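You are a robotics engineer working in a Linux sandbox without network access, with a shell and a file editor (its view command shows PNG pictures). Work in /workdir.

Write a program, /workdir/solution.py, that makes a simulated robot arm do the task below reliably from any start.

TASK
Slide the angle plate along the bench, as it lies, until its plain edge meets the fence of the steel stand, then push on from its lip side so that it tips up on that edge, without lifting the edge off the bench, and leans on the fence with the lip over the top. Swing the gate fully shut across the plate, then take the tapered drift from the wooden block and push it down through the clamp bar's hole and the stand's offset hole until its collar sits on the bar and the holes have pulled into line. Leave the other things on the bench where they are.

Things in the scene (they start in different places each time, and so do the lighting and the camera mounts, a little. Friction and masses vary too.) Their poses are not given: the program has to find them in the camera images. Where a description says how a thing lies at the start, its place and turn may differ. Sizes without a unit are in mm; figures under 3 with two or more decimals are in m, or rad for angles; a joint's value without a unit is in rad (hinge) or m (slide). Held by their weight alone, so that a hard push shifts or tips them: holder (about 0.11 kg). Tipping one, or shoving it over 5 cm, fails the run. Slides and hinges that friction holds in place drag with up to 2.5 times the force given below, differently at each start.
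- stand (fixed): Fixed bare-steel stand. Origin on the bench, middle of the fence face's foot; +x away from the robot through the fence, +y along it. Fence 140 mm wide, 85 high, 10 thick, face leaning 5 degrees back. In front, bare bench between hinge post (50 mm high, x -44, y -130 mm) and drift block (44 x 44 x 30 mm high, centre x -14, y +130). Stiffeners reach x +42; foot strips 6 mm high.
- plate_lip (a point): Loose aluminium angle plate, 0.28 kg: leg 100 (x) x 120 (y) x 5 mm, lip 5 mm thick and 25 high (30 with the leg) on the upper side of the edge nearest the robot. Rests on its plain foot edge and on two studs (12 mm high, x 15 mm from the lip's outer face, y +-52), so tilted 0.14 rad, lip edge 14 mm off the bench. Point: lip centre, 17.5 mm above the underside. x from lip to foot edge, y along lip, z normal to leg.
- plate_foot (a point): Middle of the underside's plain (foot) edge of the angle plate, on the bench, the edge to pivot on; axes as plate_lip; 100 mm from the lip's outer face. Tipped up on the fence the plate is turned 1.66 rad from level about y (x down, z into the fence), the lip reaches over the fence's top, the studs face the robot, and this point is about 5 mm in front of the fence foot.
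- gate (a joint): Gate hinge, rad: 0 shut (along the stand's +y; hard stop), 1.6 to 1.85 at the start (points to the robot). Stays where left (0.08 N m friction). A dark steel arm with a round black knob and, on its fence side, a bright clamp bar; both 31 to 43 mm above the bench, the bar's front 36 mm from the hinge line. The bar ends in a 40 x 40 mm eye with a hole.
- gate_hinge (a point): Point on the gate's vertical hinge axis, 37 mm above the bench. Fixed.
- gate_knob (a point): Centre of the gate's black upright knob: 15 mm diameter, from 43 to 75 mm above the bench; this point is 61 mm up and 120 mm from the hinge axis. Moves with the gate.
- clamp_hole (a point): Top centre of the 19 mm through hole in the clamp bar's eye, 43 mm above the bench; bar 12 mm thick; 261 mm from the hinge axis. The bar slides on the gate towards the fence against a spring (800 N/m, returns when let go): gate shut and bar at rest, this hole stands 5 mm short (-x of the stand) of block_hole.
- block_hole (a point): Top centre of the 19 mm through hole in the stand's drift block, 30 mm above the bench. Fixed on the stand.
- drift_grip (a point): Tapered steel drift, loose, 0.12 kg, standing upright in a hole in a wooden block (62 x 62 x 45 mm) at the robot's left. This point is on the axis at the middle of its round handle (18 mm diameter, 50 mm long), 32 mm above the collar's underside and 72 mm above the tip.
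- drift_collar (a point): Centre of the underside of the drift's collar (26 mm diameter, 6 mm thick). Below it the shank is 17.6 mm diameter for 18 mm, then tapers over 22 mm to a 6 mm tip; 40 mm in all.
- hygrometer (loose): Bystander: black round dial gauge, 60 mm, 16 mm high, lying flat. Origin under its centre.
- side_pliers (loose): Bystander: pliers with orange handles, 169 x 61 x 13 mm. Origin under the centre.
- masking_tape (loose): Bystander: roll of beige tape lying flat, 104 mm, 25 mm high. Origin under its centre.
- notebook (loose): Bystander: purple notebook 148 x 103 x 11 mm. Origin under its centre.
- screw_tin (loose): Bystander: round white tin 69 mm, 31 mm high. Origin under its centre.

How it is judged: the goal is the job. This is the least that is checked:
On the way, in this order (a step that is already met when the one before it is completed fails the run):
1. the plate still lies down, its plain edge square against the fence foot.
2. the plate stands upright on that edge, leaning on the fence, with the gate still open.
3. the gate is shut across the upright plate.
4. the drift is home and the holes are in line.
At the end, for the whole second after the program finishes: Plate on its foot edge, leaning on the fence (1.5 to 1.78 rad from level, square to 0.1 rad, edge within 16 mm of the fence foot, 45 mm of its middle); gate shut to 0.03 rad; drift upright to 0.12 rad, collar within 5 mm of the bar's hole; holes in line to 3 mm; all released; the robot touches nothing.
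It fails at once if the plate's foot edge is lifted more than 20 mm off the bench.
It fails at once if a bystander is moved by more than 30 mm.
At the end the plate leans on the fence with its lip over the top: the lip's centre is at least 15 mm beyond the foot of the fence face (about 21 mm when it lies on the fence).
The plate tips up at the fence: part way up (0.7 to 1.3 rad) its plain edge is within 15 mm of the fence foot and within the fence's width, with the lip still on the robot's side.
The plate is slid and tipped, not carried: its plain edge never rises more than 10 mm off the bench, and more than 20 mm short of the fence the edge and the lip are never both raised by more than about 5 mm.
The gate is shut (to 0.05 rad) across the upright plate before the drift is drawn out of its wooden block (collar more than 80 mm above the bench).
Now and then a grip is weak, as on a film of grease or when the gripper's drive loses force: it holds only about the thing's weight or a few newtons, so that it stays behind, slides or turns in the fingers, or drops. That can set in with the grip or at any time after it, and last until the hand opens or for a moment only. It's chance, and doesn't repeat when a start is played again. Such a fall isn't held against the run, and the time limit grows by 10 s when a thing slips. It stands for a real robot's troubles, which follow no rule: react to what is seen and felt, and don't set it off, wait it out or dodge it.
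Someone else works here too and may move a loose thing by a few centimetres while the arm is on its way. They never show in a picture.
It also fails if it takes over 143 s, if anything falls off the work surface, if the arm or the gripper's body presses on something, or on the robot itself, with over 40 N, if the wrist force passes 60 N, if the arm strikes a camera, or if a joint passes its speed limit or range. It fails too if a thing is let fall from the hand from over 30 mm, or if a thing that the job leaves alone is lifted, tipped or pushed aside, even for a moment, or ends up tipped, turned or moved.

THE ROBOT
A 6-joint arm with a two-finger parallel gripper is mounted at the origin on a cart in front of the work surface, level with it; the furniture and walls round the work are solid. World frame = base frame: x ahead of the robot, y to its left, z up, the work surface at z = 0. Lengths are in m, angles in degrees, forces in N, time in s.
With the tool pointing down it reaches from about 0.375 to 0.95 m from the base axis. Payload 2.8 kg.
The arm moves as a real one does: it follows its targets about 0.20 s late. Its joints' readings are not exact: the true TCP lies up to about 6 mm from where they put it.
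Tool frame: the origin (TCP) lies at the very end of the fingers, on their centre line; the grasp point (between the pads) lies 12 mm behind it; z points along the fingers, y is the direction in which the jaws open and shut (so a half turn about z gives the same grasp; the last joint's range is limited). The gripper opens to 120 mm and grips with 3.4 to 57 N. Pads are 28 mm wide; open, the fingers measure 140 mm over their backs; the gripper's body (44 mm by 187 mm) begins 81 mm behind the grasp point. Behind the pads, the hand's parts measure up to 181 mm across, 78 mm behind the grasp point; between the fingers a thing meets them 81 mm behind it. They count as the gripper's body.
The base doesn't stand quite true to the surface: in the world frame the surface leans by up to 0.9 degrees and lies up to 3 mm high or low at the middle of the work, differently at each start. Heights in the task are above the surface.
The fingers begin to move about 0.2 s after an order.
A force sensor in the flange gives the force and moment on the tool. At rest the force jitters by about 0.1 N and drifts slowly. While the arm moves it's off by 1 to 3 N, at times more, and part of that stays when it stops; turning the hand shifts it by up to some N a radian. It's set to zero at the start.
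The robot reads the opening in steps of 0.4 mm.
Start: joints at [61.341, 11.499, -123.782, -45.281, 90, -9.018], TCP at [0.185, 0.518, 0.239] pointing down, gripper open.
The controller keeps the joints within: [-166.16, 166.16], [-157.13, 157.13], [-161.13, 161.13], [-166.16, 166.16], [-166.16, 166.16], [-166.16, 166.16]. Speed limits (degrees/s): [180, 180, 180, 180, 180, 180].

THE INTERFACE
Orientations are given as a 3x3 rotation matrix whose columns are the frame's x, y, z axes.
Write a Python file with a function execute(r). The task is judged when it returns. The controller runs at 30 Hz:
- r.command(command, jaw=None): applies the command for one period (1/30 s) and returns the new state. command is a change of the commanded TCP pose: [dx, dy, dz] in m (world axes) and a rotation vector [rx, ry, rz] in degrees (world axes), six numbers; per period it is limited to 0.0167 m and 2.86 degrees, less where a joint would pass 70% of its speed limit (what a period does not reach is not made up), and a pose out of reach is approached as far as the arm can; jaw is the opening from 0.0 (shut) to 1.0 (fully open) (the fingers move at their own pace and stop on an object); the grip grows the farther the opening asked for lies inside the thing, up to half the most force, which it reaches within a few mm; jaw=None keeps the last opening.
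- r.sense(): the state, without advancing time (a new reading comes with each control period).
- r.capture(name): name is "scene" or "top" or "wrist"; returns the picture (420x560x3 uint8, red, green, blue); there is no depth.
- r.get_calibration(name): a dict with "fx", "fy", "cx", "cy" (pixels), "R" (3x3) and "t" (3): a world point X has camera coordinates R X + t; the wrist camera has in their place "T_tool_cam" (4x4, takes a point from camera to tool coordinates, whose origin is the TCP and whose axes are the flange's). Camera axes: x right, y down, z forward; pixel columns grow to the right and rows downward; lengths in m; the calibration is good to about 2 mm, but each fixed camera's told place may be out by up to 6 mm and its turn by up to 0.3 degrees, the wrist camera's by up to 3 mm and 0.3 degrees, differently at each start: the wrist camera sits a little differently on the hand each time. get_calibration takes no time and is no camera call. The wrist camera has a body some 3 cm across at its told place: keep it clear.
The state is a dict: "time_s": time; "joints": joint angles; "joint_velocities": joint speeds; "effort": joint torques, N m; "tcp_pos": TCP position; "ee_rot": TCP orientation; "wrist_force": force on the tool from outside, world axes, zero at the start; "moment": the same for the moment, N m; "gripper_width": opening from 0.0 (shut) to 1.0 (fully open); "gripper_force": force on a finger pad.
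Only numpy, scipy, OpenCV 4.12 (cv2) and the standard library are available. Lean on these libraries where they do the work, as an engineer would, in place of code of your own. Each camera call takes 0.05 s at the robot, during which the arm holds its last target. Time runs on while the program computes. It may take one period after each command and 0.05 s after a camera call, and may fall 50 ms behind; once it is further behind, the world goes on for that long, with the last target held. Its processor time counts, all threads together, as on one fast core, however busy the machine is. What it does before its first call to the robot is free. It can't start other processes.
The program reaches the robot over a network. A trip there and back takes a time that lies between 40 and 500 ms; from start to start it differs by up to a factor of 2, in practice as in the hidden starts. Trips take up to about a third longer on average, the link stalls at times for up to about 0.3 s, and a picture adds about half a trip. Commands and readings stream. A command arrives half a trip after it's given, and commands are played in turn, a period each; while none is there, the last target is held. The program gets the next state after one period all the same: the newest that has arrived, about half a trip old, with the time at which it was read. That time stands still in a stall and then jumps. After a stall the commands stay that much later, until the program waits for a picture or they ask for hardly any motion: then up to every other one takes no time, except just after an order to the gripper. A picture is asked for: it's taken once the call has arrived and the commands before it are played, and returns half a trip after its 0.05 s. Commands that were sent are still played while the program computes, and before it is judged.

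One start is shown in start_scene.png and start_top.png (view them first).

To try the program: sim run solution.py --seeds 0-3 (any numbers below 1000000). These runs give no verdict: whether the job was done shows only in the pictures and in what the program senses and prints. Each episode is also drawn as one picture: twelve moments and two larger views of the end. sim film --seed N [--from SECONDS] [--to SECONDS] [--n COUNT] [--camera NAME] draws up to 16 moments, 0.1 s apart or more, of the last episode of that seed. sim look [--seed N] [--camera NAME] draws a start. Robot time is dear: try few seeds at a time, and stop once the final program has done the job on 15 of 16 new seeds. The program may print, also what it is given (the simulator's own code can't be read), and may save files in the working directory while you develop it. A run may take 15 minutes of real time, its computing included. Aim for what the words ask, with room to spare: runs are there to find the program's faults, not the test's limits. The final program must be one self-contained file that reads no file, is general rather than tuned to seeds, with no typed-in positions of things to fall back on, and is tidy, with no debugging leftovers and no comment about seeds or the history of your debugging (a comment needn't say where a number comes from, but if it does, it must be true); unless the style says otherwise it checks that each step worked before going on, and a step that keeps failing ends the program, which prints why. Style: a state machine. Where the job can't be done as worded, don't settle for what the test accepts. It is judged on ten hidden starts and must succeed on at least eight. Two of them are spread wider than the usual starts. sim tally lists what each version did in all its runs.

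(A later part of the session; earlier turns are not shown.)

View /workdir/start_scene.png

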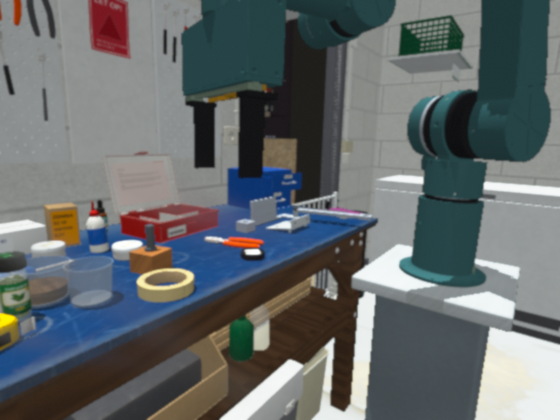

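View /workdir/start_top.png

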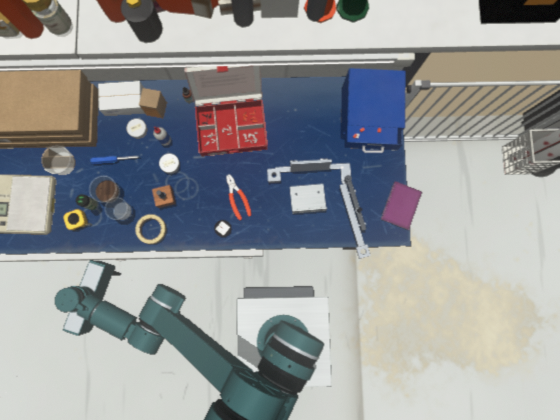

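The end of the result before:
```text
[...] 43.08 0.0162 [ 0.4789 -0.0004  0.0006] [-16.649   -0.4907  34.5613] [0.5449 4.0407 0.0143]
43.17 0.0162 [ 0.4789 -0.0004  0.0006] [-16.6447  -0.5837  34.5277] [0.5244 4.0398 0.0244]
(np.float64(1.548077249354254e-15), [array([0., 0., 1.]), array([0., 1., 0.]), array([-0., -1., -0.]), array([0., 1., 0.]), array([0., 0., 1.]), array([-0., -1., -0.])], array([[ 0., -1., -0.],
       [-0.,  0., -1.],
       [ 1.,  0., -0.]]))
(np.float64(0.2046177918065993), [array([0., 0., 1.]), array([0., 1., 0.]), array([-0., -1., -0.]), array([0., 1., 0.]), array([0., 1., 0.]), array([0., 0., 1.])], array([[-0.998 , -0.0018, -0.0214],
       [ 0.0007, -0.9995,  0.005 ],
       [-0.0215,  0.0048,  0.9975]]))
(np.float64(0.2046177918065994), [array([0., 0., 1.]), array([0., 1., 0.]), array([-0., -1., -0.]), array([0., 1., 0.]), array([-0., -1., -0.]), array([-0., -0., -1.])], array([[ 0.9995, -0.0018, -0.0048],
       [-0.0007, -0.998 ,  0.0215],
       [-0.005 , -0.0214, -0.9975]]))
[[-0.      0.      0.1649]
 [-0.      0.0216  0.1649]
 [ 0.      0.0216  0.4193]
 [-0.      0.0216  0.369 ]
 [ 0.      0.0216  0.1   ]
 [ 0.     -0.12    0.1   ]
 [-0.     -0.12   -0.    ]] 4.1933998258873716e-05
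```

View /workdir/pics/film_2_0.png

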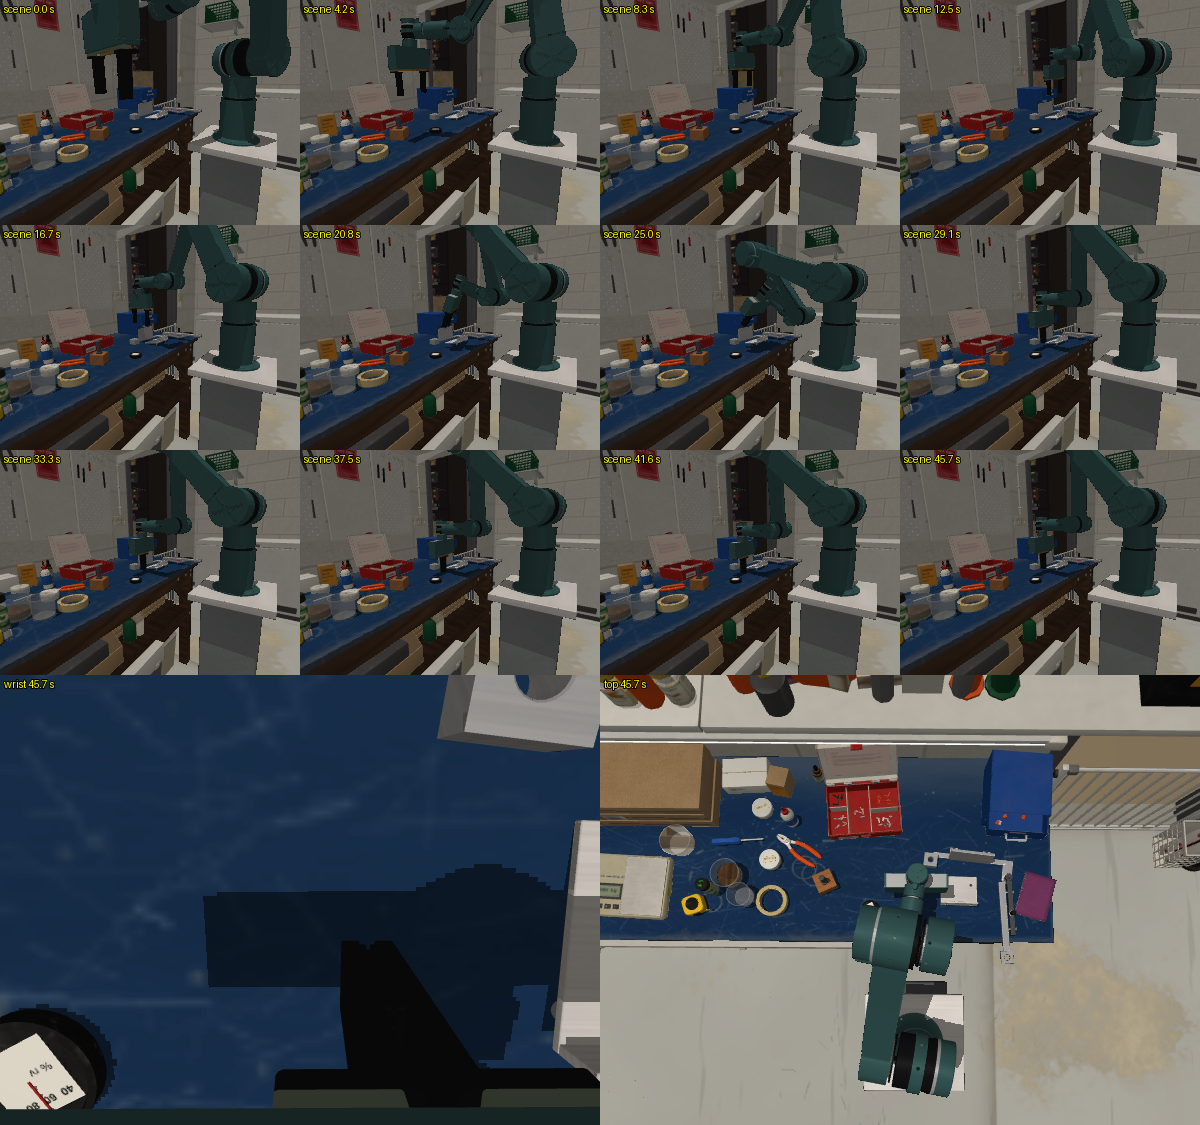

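```bash
cd /workdir; python3 -c "
import pickle,cv2,numpy as np
d=pickle.load(open('data/p1.pkl','rb'))
def g(im): return (255*(im/255.)**.45).astype(np.uint8)
z=lambda im:cv2.resize(g(im),None,fx=4,fy=4,interpolation=cv2.INTER_NEAREST)
a=cv2.imread('pics/look_7.png')
b=d['pics'][7][1][...,::-1];c=d['pics'][12][1][...,::-1]
cv2.imwrite('m.png',np.vstack([np.hstack([z(a[230:420,40:220]),z(a[230:420,380:560])]),np.hstack([z(b[230:420,220:490]),z(c[230:420,300:390])])]))
"
for s in $(seq 6 41); do sim look --seed $s --camera top >/dev/null; done; ls pics | wc -l
python3 -c "
import cv2,numpy as np
ims=[cv2.imread(f'pics/look_{i}.png')[120:280,130:430] for i in range(9,45)]
cv2.imwrite('m2.png',np.vstack([np.hstack(ims[i:i+6]) for i in range(0,36,6)]))"
```

View /workdir/m.png

View /workdir/m2.png

```text
46
```

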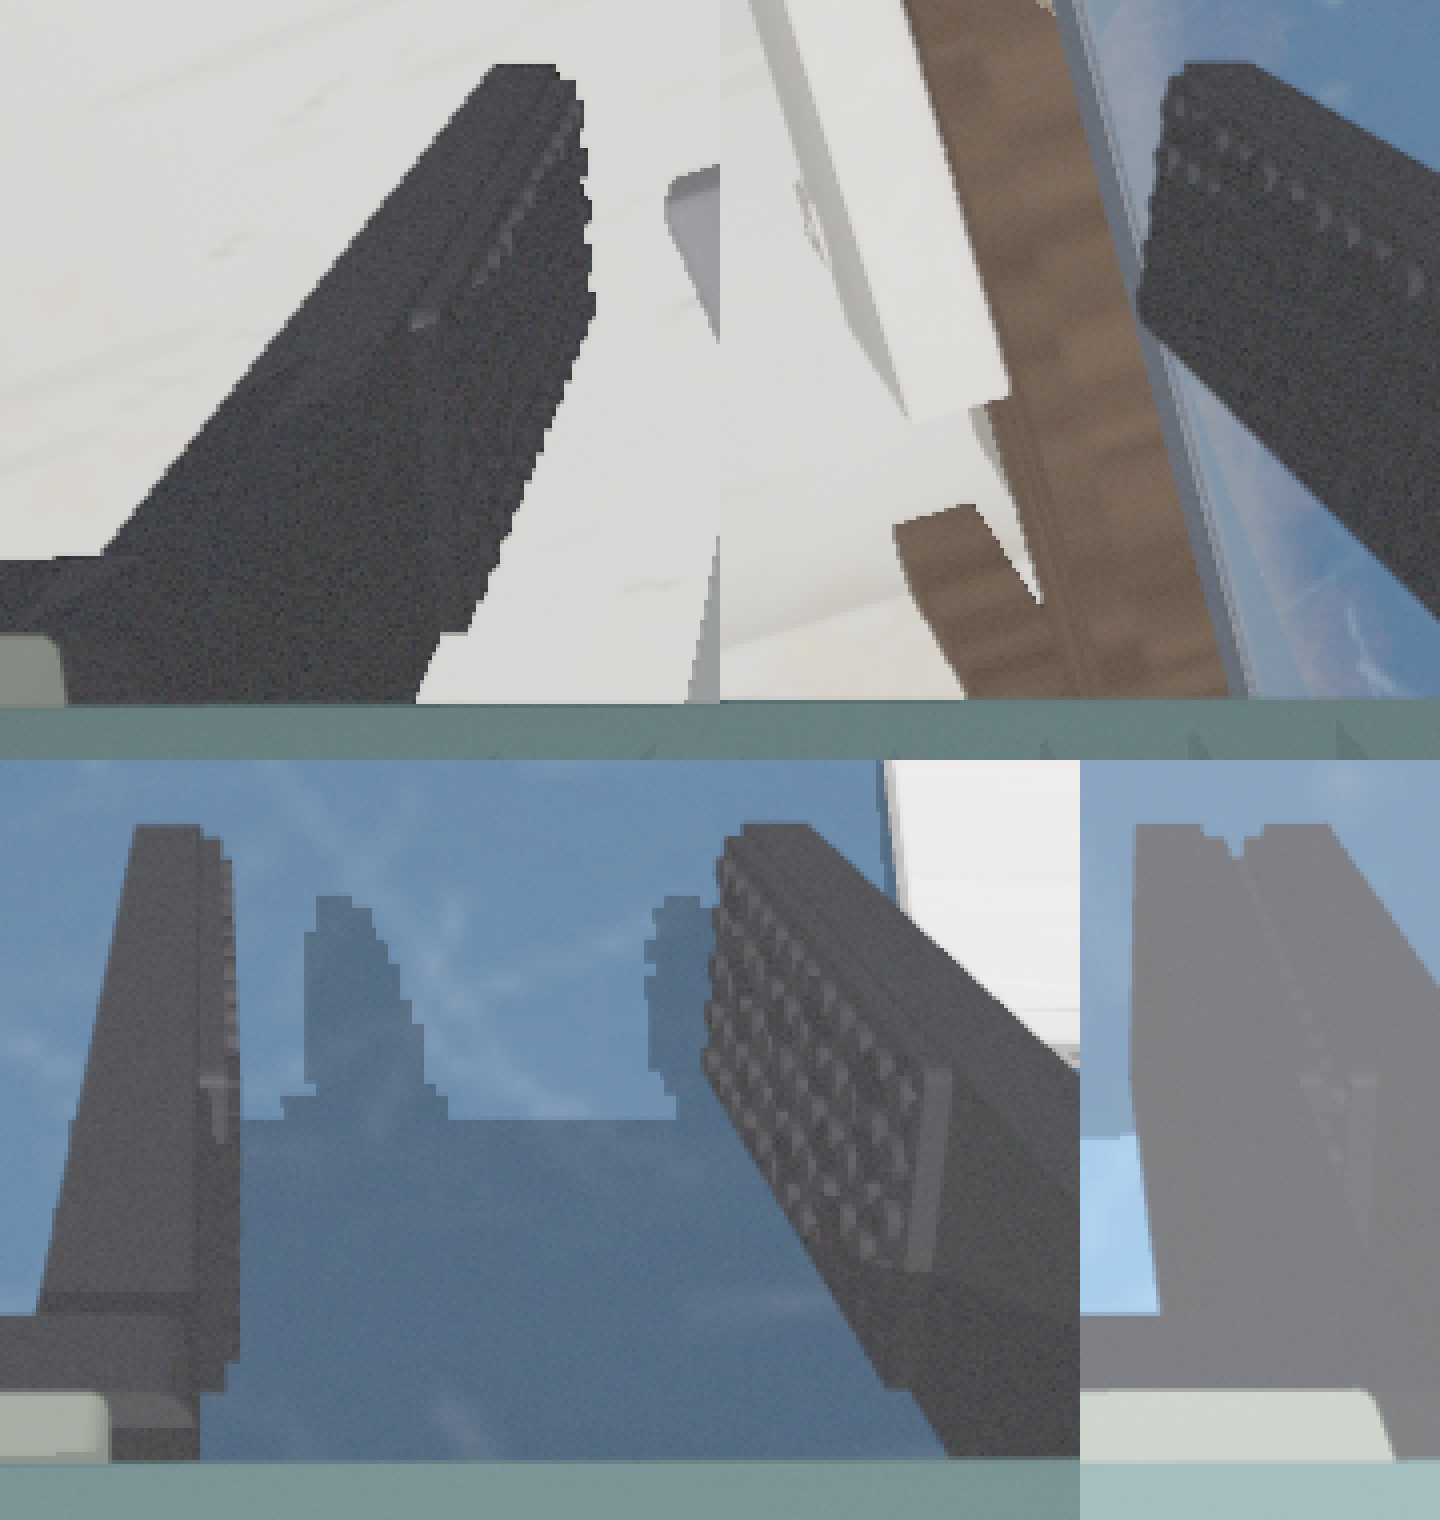

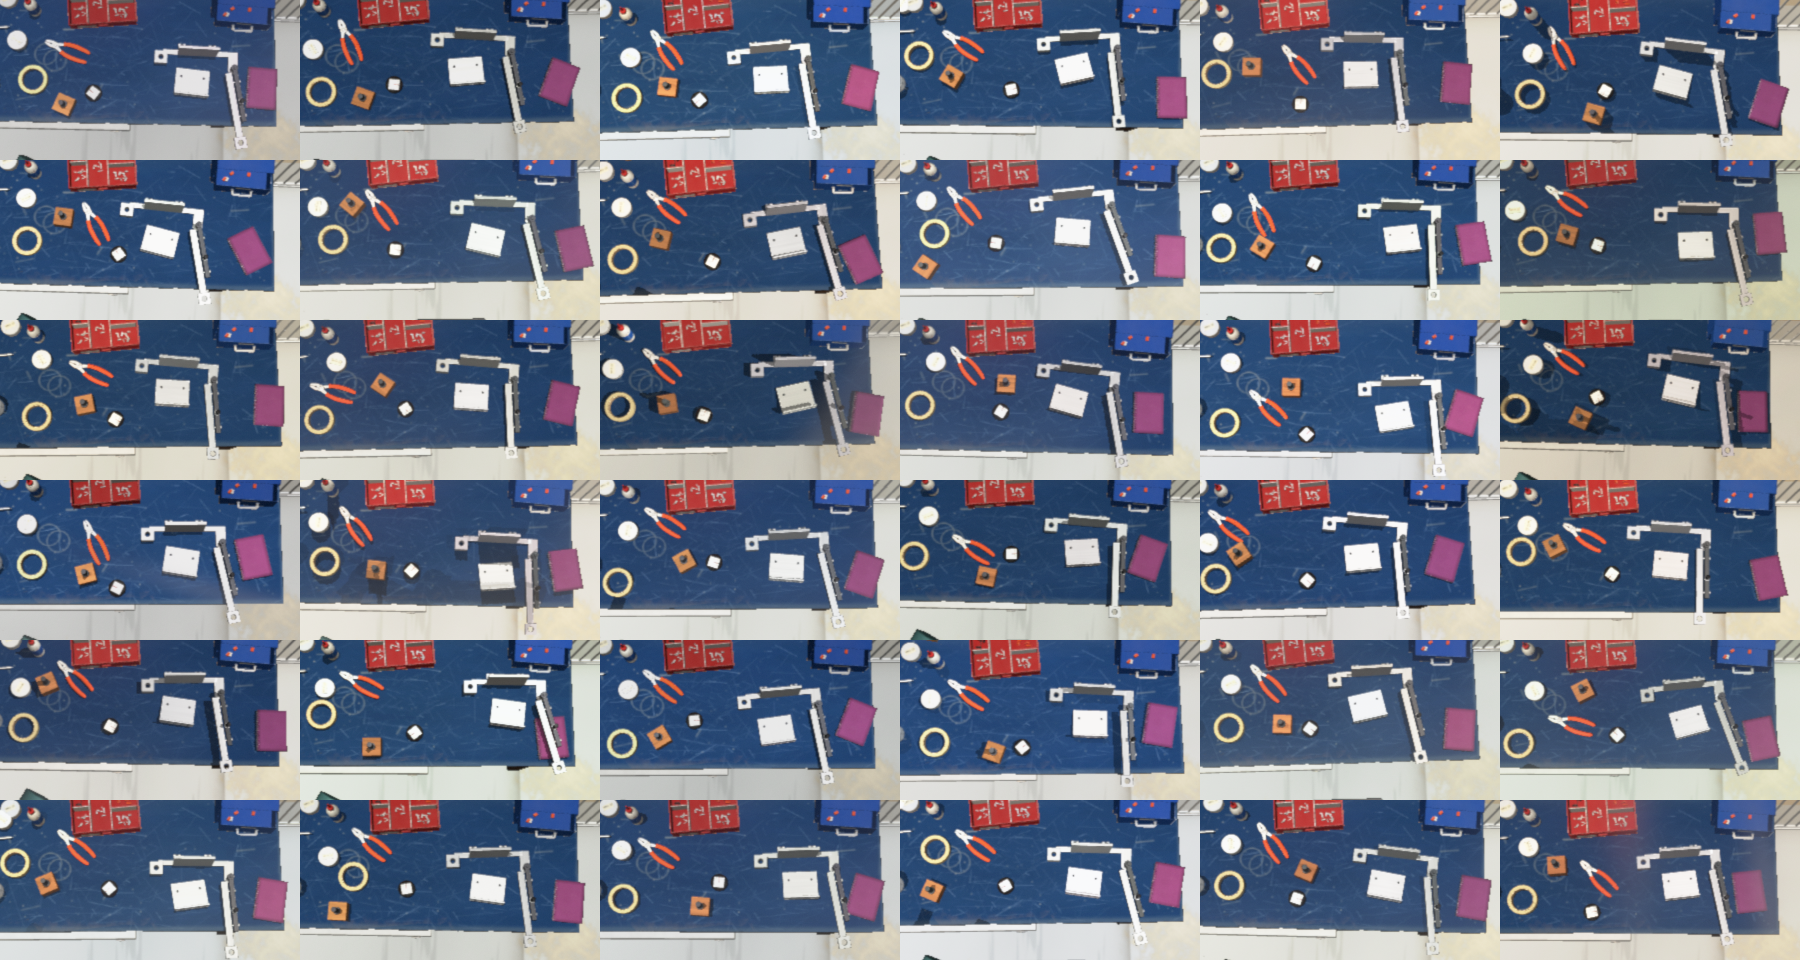

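```bash
cd /workdir; cat > dev/rect.py <<'E'
import pickle,numpy as np,cv2
np.set_printoptions(precision=4,suppress=True,linewidth=170)
d=pickle.load(open('data/p1.pkl','rb')); c=d['cal']['wrist']
K=np.array([[c['fx'],0,c['cx']],[0,c['fy'],c['cy']],[0,0,1]])
def cam(i):
    s=d['pics'][i][2];T=np.eye(4);T[:3,:3]=s['ee_rot'];T[:3,3]=s['tcp_pos'];return T@c['T_tool_cam']
def hit(i,u,v,z):
    T=cam(i);r=T[:3,:3]@np.linalg.inv(K)@[u,v,1];return T[:3,3]+r*(z-T[2,3])/r[2]
for i,u,v in((3,143.5,79),(4,92,107),(5,273,154),(6,375,177)): print(hit(i,u,v,.03))
a,b=hit(4,176,61,.085),hit(4,451,93,.085);print(a,b,np.linalg.norm(a-b))
yaw=np.arctan2(*(a-b)[[1,0]])-np.pi/2;print(np.degrees(yaw))
Rz=np.array([[np.cos(yaw),-np.sin(yaw),0],[np.sin(yaw),np.cos(yaw),0],[0,0,1]])
o=hit(4,92,107,.03)-Rz@[-.014,.13,.03];print(o)
def rect(i,z,xr,yr,S=4):
    xs=np.arange(xr[1],xr[0],-1/S);ys=np.arange(yr[1],yr[0],-1/S)
    X,Y=np.meshgrid(xs,ys,indexing='ij');P=np.stack([X,Y,0*X+z],-1)/1000@Rz.T+o
    T=cam(i);q=(P-T[:3,3])@T[:3,:3]@K.T;q=(q[...,:2]/q[...,2:]).astype(np.float32)
    im=cv2.remap(d['pics'][i][1][...,::-1].copy(),q[...,0],q[...,1],cv2.INTER_CUBIC)
    im=(255*(im/255)**.7).astype(np.uint8)
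    for x in range(xr[0],xr[1],10):
        r=(xr[1]-x)*S; im[min(r,len(im)-1),::4]=(0,255,255); cv2.putText(im,str(x),(0,r),0,.4,(0,255,0))
    for y in range(yr[0],yr[1],10):
        r=(yr[1]-y)*S; im[::4,min(r,im.shape[1]-1)]=(0,255,255); cv2.putText(im,str(y),(r,10),0,.35,(0,255,0))
    return im
cv2.imwrite('m.png',np.vstack([rect(4,6,(-70,60),(-180,180),5),rect(3,85,(-10,40),(-180,180),5),rect(5,6,(-50,60),(-180,180),5)]))
# gate frame
h=o+Rz@[-.044,-.13,0]; k=hit(3,447,293,.075); g=np.arctan2(*(k-h)[[1,0]])-np.pi/2; print(np.linalg.norm((k-h)[:2]),g-yaw)
o=h;Rz=np.array([[np.cos(g),-np.sin(g),0],[np.sin(g),np.cos(g),0],[0,0,1]])
cv2.imwrite('m2.png',np.vstack([rect(3,43,(-30,60),(-30,300),5),rect(4,43,(-30,60),(-30,300),5)]))
E
python3 dev/rect.py
```

View /workdir/m.png

View /workdir/m2.png

```text
[ 0.5855 -0.0536  0.03  ]
[ 0.5849 -0.0523  0.03  ]
[ 0.5879 -0.0542  0.03  ]
[ 0.5866 -0.054   0.03  ]
[ 0.6078 -0.1177  0.085 ] [ 0.5927 -0.2524  0.085 ] 0.13555538018049781
-6.385437884820231
[ 0.5844 -0.183  -0.    ]
0.1183415779574973 -4.553030175454469
```

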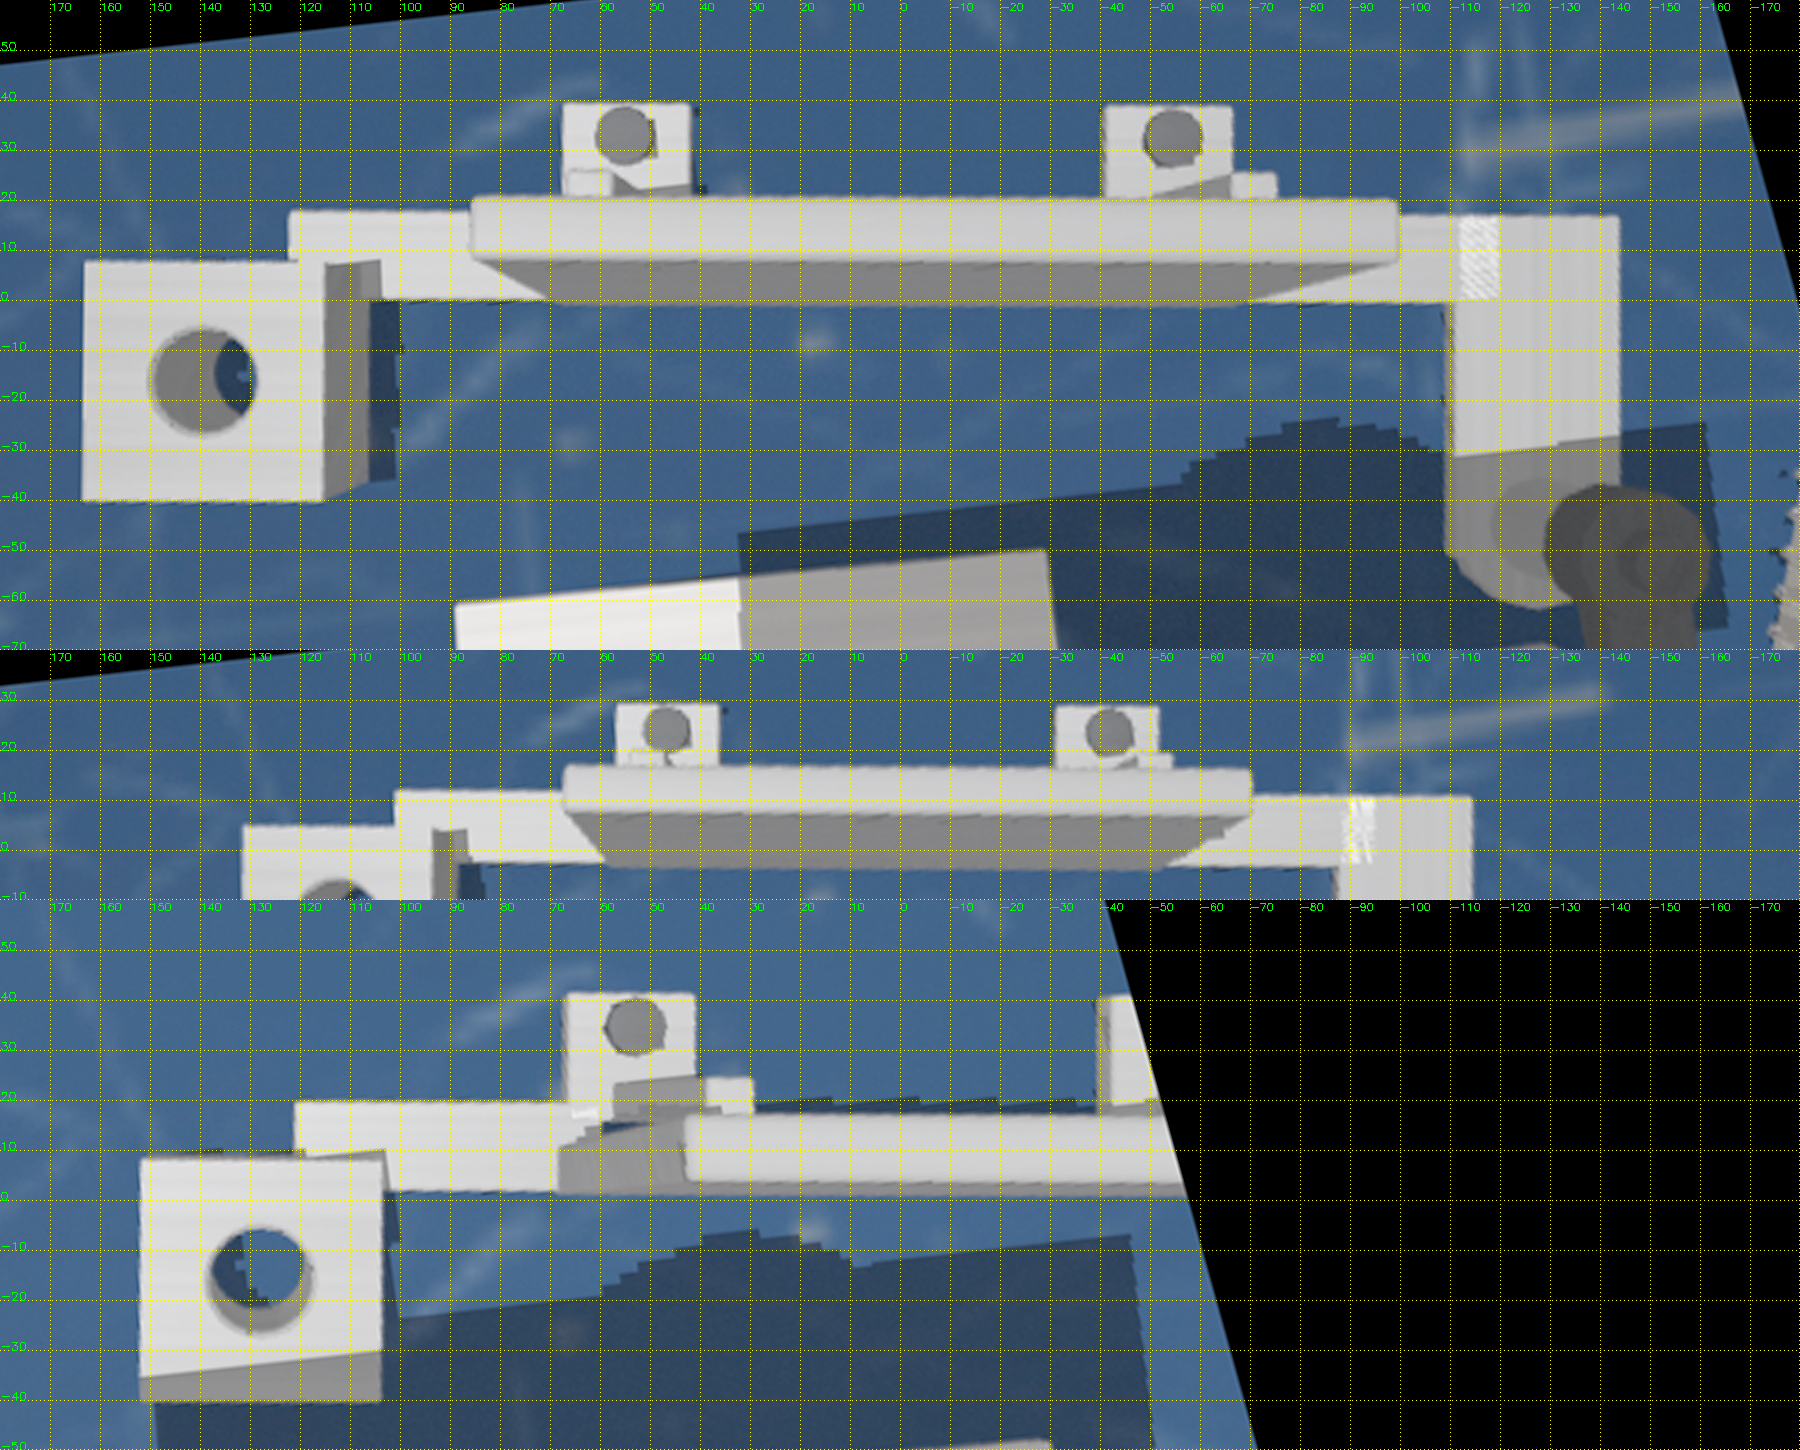

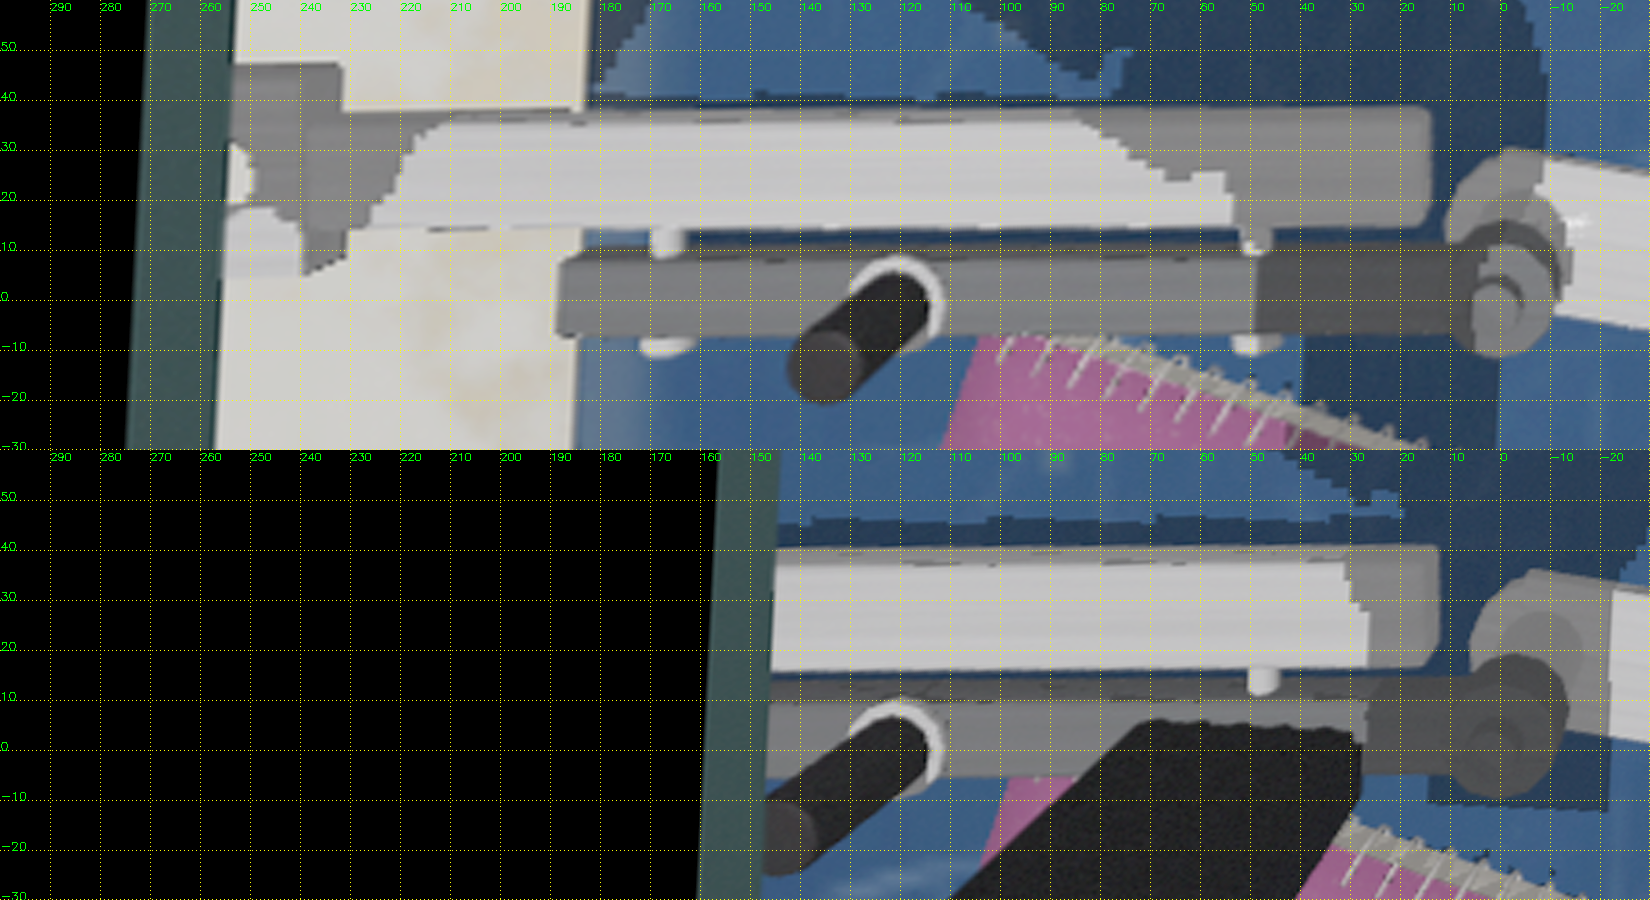

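```bash
cd /workdir; cat > dev/a_vision.py <<'E'
"""Stand an angle plate up on a fence, shut a gate across it and pin the gate with a drift.

The top camera gives rough poses; models fitted to outlines in wrist pictures give fine ones.
The work itself is a state machine (class Job): each state acts, checks and names the next.
Poses are 4x4 matrices in the robot's frame; lengths are in m and angles in rad.
"""
import cv2
import numpy as np
from scipy.optimize import least_squares
from scipy.spatial.transform import Rotation

MM = 1e-3
DEG = np.pi / 180
UP = np.array([0.0, 0.0, 1.0])


# ---------------------------------------------------------------- poses

def pose(xyz=(0, 0, 0), rotvec=(0, 0, 0)):
    T = np.eye(4)
    T[:3, :3] = cv2.Rodrigues(np.array(rotvec, float))[0]
    T[:3, 3] = xyz
    return T


def level(xyz, yaw):
    return pose(xyz, (0, 0, yaw))


def apply(T, points):
    return np.asarray(points, float) @ T[:3, :3].T + T[:3, 3]


def relative(frame, T):
    return np.linalg.inv(frame) @ T


def yaw_of(T):
    """Turn about z, read from the y axis so that pitch does not matter."""
    return np.arctan2(-T[0, 1], T[1, 1])


def pitch_of(T):
    return np.arctan2(-T[2, 0], T[2, 2])


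def tool_down(xyz, yaw):
    """Fingers pointing down, the wrist camera on the side that `yaw` points to."""
    return level(xyz, yaw) @ pose(rotvec=(np.pi, 0, 0))


def blend(A, B, u):
    turn = Rotation.from_matrix(B[:3, :3] @ A[:3, :3].T).as_rotvec()
    T = pose(A[:3, 3] + u * (B[:3, 3] - A[:3, 3]), u * turn)
    T[:3, :3] = T[:3, :3] @ A[:3, :3]
    return T


def shifted(T, offset):
    return pose(offset) @ T


# ---------------------------------------------------------------- models: lists of convex parts

def box(xs, ys, zs, lean=0.0):
    return np.array([(x + lean * z, y, z) for x in xs for y in ys for z in zs]) * MM


def round_part(x, y, *rings):
    """Upright solid of revolution through the given (z, radius) rings."""
    turn = np.linspace(0, 2 * np.pi, 24, endpoint=False)
    return np.array([(x + r * np.cos(a), y + r * np.sin(a), z) for z, r in rings for a in turn]) * MM


FENCE_LEAN = 5 * DEG
STAND = [box((0, 10), (-70, 70), (0, 85), np.tan(FENCE_LEAN)),
         box((-36, 8), (108, 152), (0, 30)),
         box((1, 19), (-122, 124), (0, 6)),
         box((-44, 19), (-146, -114), (0, 6)),
         box((12, 42), (42, 68), (0, 6)),
         box((12, 42), (-68, -42), (0, 6)),
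         round_part(-44, -130, (0, 16), (6, 16)),
         round_part(-44, -130, (6, 9), (50, 9))]
HINGE = np.array([-44, -130, 0]) * MM
BLOCK_HOLE = np.array([-14, 130, 30]) * MM

GATE = [box((14, 36), (15, 240), (31, 43)),
        box((5, 45), (240, 280), (31, 43)),
        box((-8, 8), (0, 192), (31, 43)),
        round_part(0, 0, (31, 13), (43, 13)),
        round_part(0, 120, (43, 7.5), (75, 7.5))]
KNOB_ARM, KNOB_RADIUS = 120 * MM, 7.5 * MM
CLAMP_HOLE = np.array([25, 260, 43]) * MM

# The plate's origin is the middle of its foot edge.
PLATE = [box((-100, 0), (-60, 60), (0, 5)), box((-100, -95), (-60, 60), (5, 30))]
PLATE_LENGTH, PLATE_THICKNESS, PLATE_REST = 100 * MM, 5 * MM, 0.14
PLATE_UPRIGHT = np.pi / 2 + FENCE_LEAN
LYING_PLATE = [apply(pose(rotvec=(0, PLATE_REST, 0)), part) for part in PLATE]

HOLDER = [box((-31, 31), (-31, 31), (0, 45))]
HOLDER_HEIGHT = 45 * MM

# The drift's origin is the centre of its collar's underside; z points to the head.
DRIFT = [round_part(0, 0, (6, 9), (56, 9)),
         round_part(0, 0, (0, 13), (6, 13)),
         round_part(0, 0, (-40, 3), (-18, 8.8), (0, 8.8))]
DRIFT_HEAD, DRIFT_SHANK, HANDLE_WIDTH = 56 * MM, 40 * MM, 18 * MM

MAX_OPENING, PAD_HALF_WIDTH = 120 * MM, 14 * MM


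def fingers(opening):
    """Finger blades and pads in the tool frame."""
    h = opening / MM / 2
    return [part for s in (-1, 1) for part in (
        box((-14, 14), (s * (h + 3.6), s * (h + 10)), (-80, 0)),
        box((-12.5, 12.5), (s * h, s * (h + 3.6)), (-42, -1.5)))]


def placed(T, parts):
    return [apply(T, part) for part in parts]


# ---------------------------------------------------------------- vision

class View:
    """A picture with its camera model.

    `cues` maps a material to two images that are higher on it than beside it: one that
    ignores shadows, to pick an edge, and one that is linear in colour, to place it exactly.
    """

    def __init__(self, image, calibration, camera_pose, hand=None):
        c = calibration
        self.K = np.array([[c["fx"], 0, c["cx"]], [0, c["fy"], c["cy"]], [0, 0, 1]])
        self.camera = camera_pose
        self.shape = image.shape[:2]
        rgb = image.astype(np.float32)
        hsv = cv2.cvtColor(image, cv2.COLOR_RGB2HSV)
        grey = (hsv[..., 1] < 45) & (hsv[..., 2] > 90) & (hsv[..., 2] < 250)
        if grey.sum() > 300:
            white = np.median(rgb[grey], axis=0)
            rgb *= white.mean() / white
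        red, green, blue = cv2.split(rgb)
        value = cv2.max(cv2.max(red, green), blue)
        chroma = value - cv2.min(cv2.min(red, green), blue)
        warmth = 2 * cv2.min(red - blue, 2.5 * (green - blue))
        self.cues = {"metal": (-chroma / (value + 15), -chroma),
                     "wood": (np.clip(warmth / (value + 15), -0.1, 0.6), red - blue),
                     "black": (-np.log(value + 5), -value)}
        self.hidden = np.zeros(self.shape, np.uint8)
        if hand is not None:
            self.hidden[-35:] = 1
            self.hidden |= cv2.dilate(self.mask(hand), np.ones((5, 5), np.uint8))

    def project(self, points):
        q = (points - self.camera[:3, 3]) @ self.camera[:3, :3] @ self.K.T
        return q[..., :2] / np.maximum(q[..., 2:], 0.01)

    def point_at(self, pixel, z):
        """Where a pixel's ray meets the height z."""
        ray = np.linalg.solve(self.K, [pixel[0], pixel[1], 1.0]) @ self.camera[:3, :3].T
        return self.camera[:3, 3] + ray * (z - self.camera[2, 3]) / ray[2]

    def mask(self, parts):
        mask = np.zeros(self.shape, np.uint8)
        for part in parts:
            fill_hull(mask, self.project(part))
        return mask


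def fill_hull(canvas, pixels):
    cv2.fillConvexPoly(canvas, cv2.convexHull(np.int32(np.round(pixels * 16))), 1, shift=4)


def sample(image, pixels, outside=0):
    pixels = pixels.astype(np.float32)
    return cv2.remap(image, pixels[..., 0], pixels[..., 1], cv2.INTER_LINEAR,
                     borderMode=cv2.BORDER_CONSTANT, borderValue=outside)


def outline(view, parts, others):
    """Points on the free outline of `parts`, as weights on their corners, with outward normals."""
    corners = view.project(np.vstack(parts))
    weights, normals, first = [], [], 0
    for part in parts:
        hull = first + cv2.convexHull(np.float32(corners[first:first + len(part)]),
                                      returnPoints=False).ravel()
        first += len(part)
        for a, b in zip(hull, np.roll(hull, -1)):
            side = corners[b] - corners[a]
            length = np.hypot(*side)
            u = (np.arange(min(int(length / 3 + 0.7), 200)) + 0.5)
            w = np.zeros((len(u), len(corners)))
            w[:, b] = u / max(len(u), 1)
            w[:, a] = 1 - w[:, b]
            weights.append(w)
            normals.append(np.tile(np.array([side[1], -side[0]]) / max(length, 1e-6), (len(u), 1)))
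    weights, normals = np.vstack(weights), np.vstack(normals)
    if not len(weights):
        return weights, normals
    probes = (weights @ corners)[:, None] + normals[:, None] * np.array([-3, 2, 4])[:, None]
    covered = sample(view.mask(list(parts) + list(others)), probes[:, 1:], outside=1).any(axis=1)
    free = ~covered & ~sample(view.hidden, probes, outside=1).any(axis=1)
    return weights[free], normals[free]


def find_edges(view, material, points, normals, reach):
    """Distance along each normal to the material's edge, and whether there is one."""
    steps = np.arange(-reach - 2, reach + 2.1, 0.5)
    line = points[:, None] + normals[:, None] * steps[:, None]
    picker, placer = (sample(cue, line, outside=np.nan) for cue in view.cues[material])
    contrast = np.nan_to_num(picker[:, :-6] - picker[:, 6:])[:, 1:-1]
    best = np.argmax(contrast * (1 - 0.4 * (steps[4:-4] / reach) ** 2), axis=1)
    rows = np.arange(len(points))
    near = best[:, None] + np.arange(8)
    drop = np.maximum(np.nan_to_num(-np.diff(placer, axis=1)), 0)[rows[:, None], near] ** 2 + 1e-9
    return (drop * (steps[near] + 0.25)).sum(axis=1) / drop.sum(axis=1), contrast[rows, best] > 0.13


def fit(view, parts, guess, freedom, material="metal", others=(), reaches=(10, 5, 3, 2)):
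    """Fit a model's outline to the picture.

    `freedom` is how far the guess may be out along (mm) and about (degrees) its own axes.
    Returns the pose and the share of the model's visible outline that lies on an edge.
    """
    scale = np.array(freedom, float) * ([MM] * 3 + [DEG] * 3)
    free = np.flatnonzero(scale)
    corners = np.vstack(parts)

    def pose_for(x):
        d = np.zeros(6)
        d[free] = x * scale[free]
        return guess @ pose(d[:3], d[3:])

    x, share = np.zeros(len(free)), 0.0
    for reach in reaches:
        weights, normals = outline(view, placed(pose_for(x), parts), others)
        if len(weights) < 12:
            return guess, 0.0
        points = weights @ view.project(apply(pose_for(x), corners))
        distance, found = find_edges(view, material, points, normals, reach)
        edges = (points + normals * distance[:, None])[found]
        weights, normals = weights[found], normals[found]

        def misses(x):
            return ((weights @ view.project(apply(pose_for(x), corners)) - edges) * normals).sum(axis=1)

        def robust(z):
            """Cauchy loss on the edges, plain squares on the pull towards the guess."""
            rho = np.array([np.log1p(z), 1 / (1 + z), np.zeros_like(z)])
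            rho[0, -len(x):], rho[1, -len(x):] = z[-len(x):], 1
            return rho

        x = least_squares(lambda x: np.r_[misses(x), x], x, loss=robust, f_scale=reach / 4,
                          max_nfev=12, ftol=1e-4).x
        share = np.count_nonzero(np.abs(misses(x)) < 1.2) / len(found)
    return pose_for(x), share


def search(view, parts, guesses, radius, material="metal", others=(), allowed=None):
    """Slide the outline of each guess up to `radius` over the picture; return the best pose and its score."""
    centre = np.vstack(parts).mean(axis=0)
    anchor = apply(guesses[0], centre)
    pixel_size = np.linalg.norm(anchor - view.camera[:3, 3]) / view.K[0, 0]
    zoom = min(1.0, pixel_size / (2 * MM))
    span, rim = int(radius * zoom / pixel_size), max(2, round(7 * MM * zoom / pixel_size))
    cue = view.cues[material][0].copy()
    unseen = (view.hidden | view.mask(others)) > 0
    cue[unseen] = np.median(cue[~unseen])
    cue = cv2.resize(cue, None, fx=zoom, fy=zoom, interpolation=cv2.INTER_AREA)
    best = (guesses[0], 0.0)
    for guess in guesses:
        shapes = [(view.project(part) + 0.5) * zoom - 0.5 for part in placed(guess, parts)]
        low = np.floor(np.vstack(shapes).min(axis=0)) - rim
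        size = np.int32(np.vstack(shapes).max(axis=0) - low) + rim + 1
        inside = np.zeros(size[::-1], np.uint8)
        for shape in shapes:
            fill_hull(inside, shape - low)
        beside = cv2.dilate(inside, np.ones((2 * rim + 1,) * 2, np.uint8)) - inside
        template = np.float32(inside / inside.sum() - beside / beside.sum())
        window = cv2.warpAffine(cue, np.c_[np.eye(2), span - low], tuple(size + 2 * span),
                                flags=cv2.INTER_NEAREST, borderValue=float(np.median(cue)))
        scores = cv2.matchTemplate(window, template, cv2.TM_CCORR)
        middle = apply(guess, centre)
        for _ in range(20):
            _, score, _, at = cv2.minMaxLoc(scores)
            if score <= best[1]:
                break
            point = view.point_at(view.project(middle) + (np.array(at) - span) / zoom, middle[2])
            if allowed is None or allowed(point):
                best = (shifted(guess, point - middle), score)
                break
            cv2.circle(scores, at, 2 * rim, 0, -1)
    return best


def turned(T, degrees, about=(0, 0, 0)):
    """Copies of a pose turned about its own z axis through the point `about`."""
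    about = np.array(about, float)
    return [T @ level(about, a * DEG) @ pose(-about) for a in degrees]
E
cat > dev/tv.py <<'E'
import sys,pickle,time; sys.path.insert(0,'dev')
from a_vision import *
np.set_printoptions(precision=4,suppress=True,linewidth=170)
def draw(im,view,partsets,S=2):
    im=cv2.resize((255*(im[...,::-1]/255)**.7).astype(np.uint8),None,fx=S,fy=S,interpolation=cv2.INTER_CUBIC)
    for ps in partsets:
        for p in ps:
            h=cv2.convexHull(np.int32(((view.project(p)+.5)*S-.5)*16)); cv2.polylines(im,[h],True,(0,255,0),1,cv2.LINE_AA,4)
    return im
def tool(s):
    T=np.eye(4);T[:3,:3]=s['ee_rot'];T[:3,3]=s['tcp_pos'];return T
def fixed(c):
    T=np.eye(4);T[:3,:3]=c['R'];T[:3,3]=c['t'];return np.linalg.inv(T)
def show(T): return np.r_[T[:3,3]*1000,Rotation.from_matrix(T[:3,:3]).as_rotvec(degrees=True)].round(2)
if __name__=='__main__':
  d=pickle.load(open('data/p1.pkl','rb')); c=d['cal']['wrist']; out=[]
  for i in (1,2,3,4,5,6,7,9,12):
    _,im,s=d['pics'][i]; t=time.time()
    v=View(im,c,c['T_tool_cam']); v.hidden[-60:]=1
    F=fingers(s['gripper_width']*.12)
    T,q=fit(v,F,np.eye(4),(4,4,4,0,0,0),'black',reaches=(14,7,3,2))
    print(i,s['gripper_width'],show(T),q,time.time()-t)
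    if i in(1,7): out.append(draw(im,v,[placed(T,F)],3)[660:])
  cv2.imwrite('m.png',np.vstack(out))
E
python3 dev/tv.py
```

View /workdir/m.png

```text
1 0.9997834776815455 [-0.77  1.07 -2.29  0.    0.    0.  ] 0.8121212121212121 0.07650113105773926
2 0.9997834776815455 [-0.77  1.09 -2.44  0.    0.    0.  ] 0.7878787878787878 0.0585324764251709
3 0.9997834776815455 [-0.74  1.09 -2.27  0.    0.    0.  ] 0.8 0.052109718322753906
4 0.9997834776815455 [-0.78  1.09 -2.27  0.    0.    0.  ] 0.793939393939394 0.05449938774108887
5 0.9997834776815455 [-0.77  1.09 -2.37  0.    0.    0.  ] 0.7878787878787878 0.05664420127868652
6 0.9997834776815455 [-0.75  1.06 -2.32  0.    0.    0.  ] 0.8109756097560976 0.05078411102294922
7 0.3986675549633577 [-0.53  1.47 -2.69  0.    0.    0.  ] 0.6223404255319149 0.0680394172668457
9 0.003114590273151232 [ 0.49  1.31 -5.74  0.    0.    0.  ] 0.6 0.06861352920532227
12 0.003114590273151232 [ 0.34  1.36 -5.32  0.    0.    0.  ] 0.6213592233009708 0.04156637191772461
```

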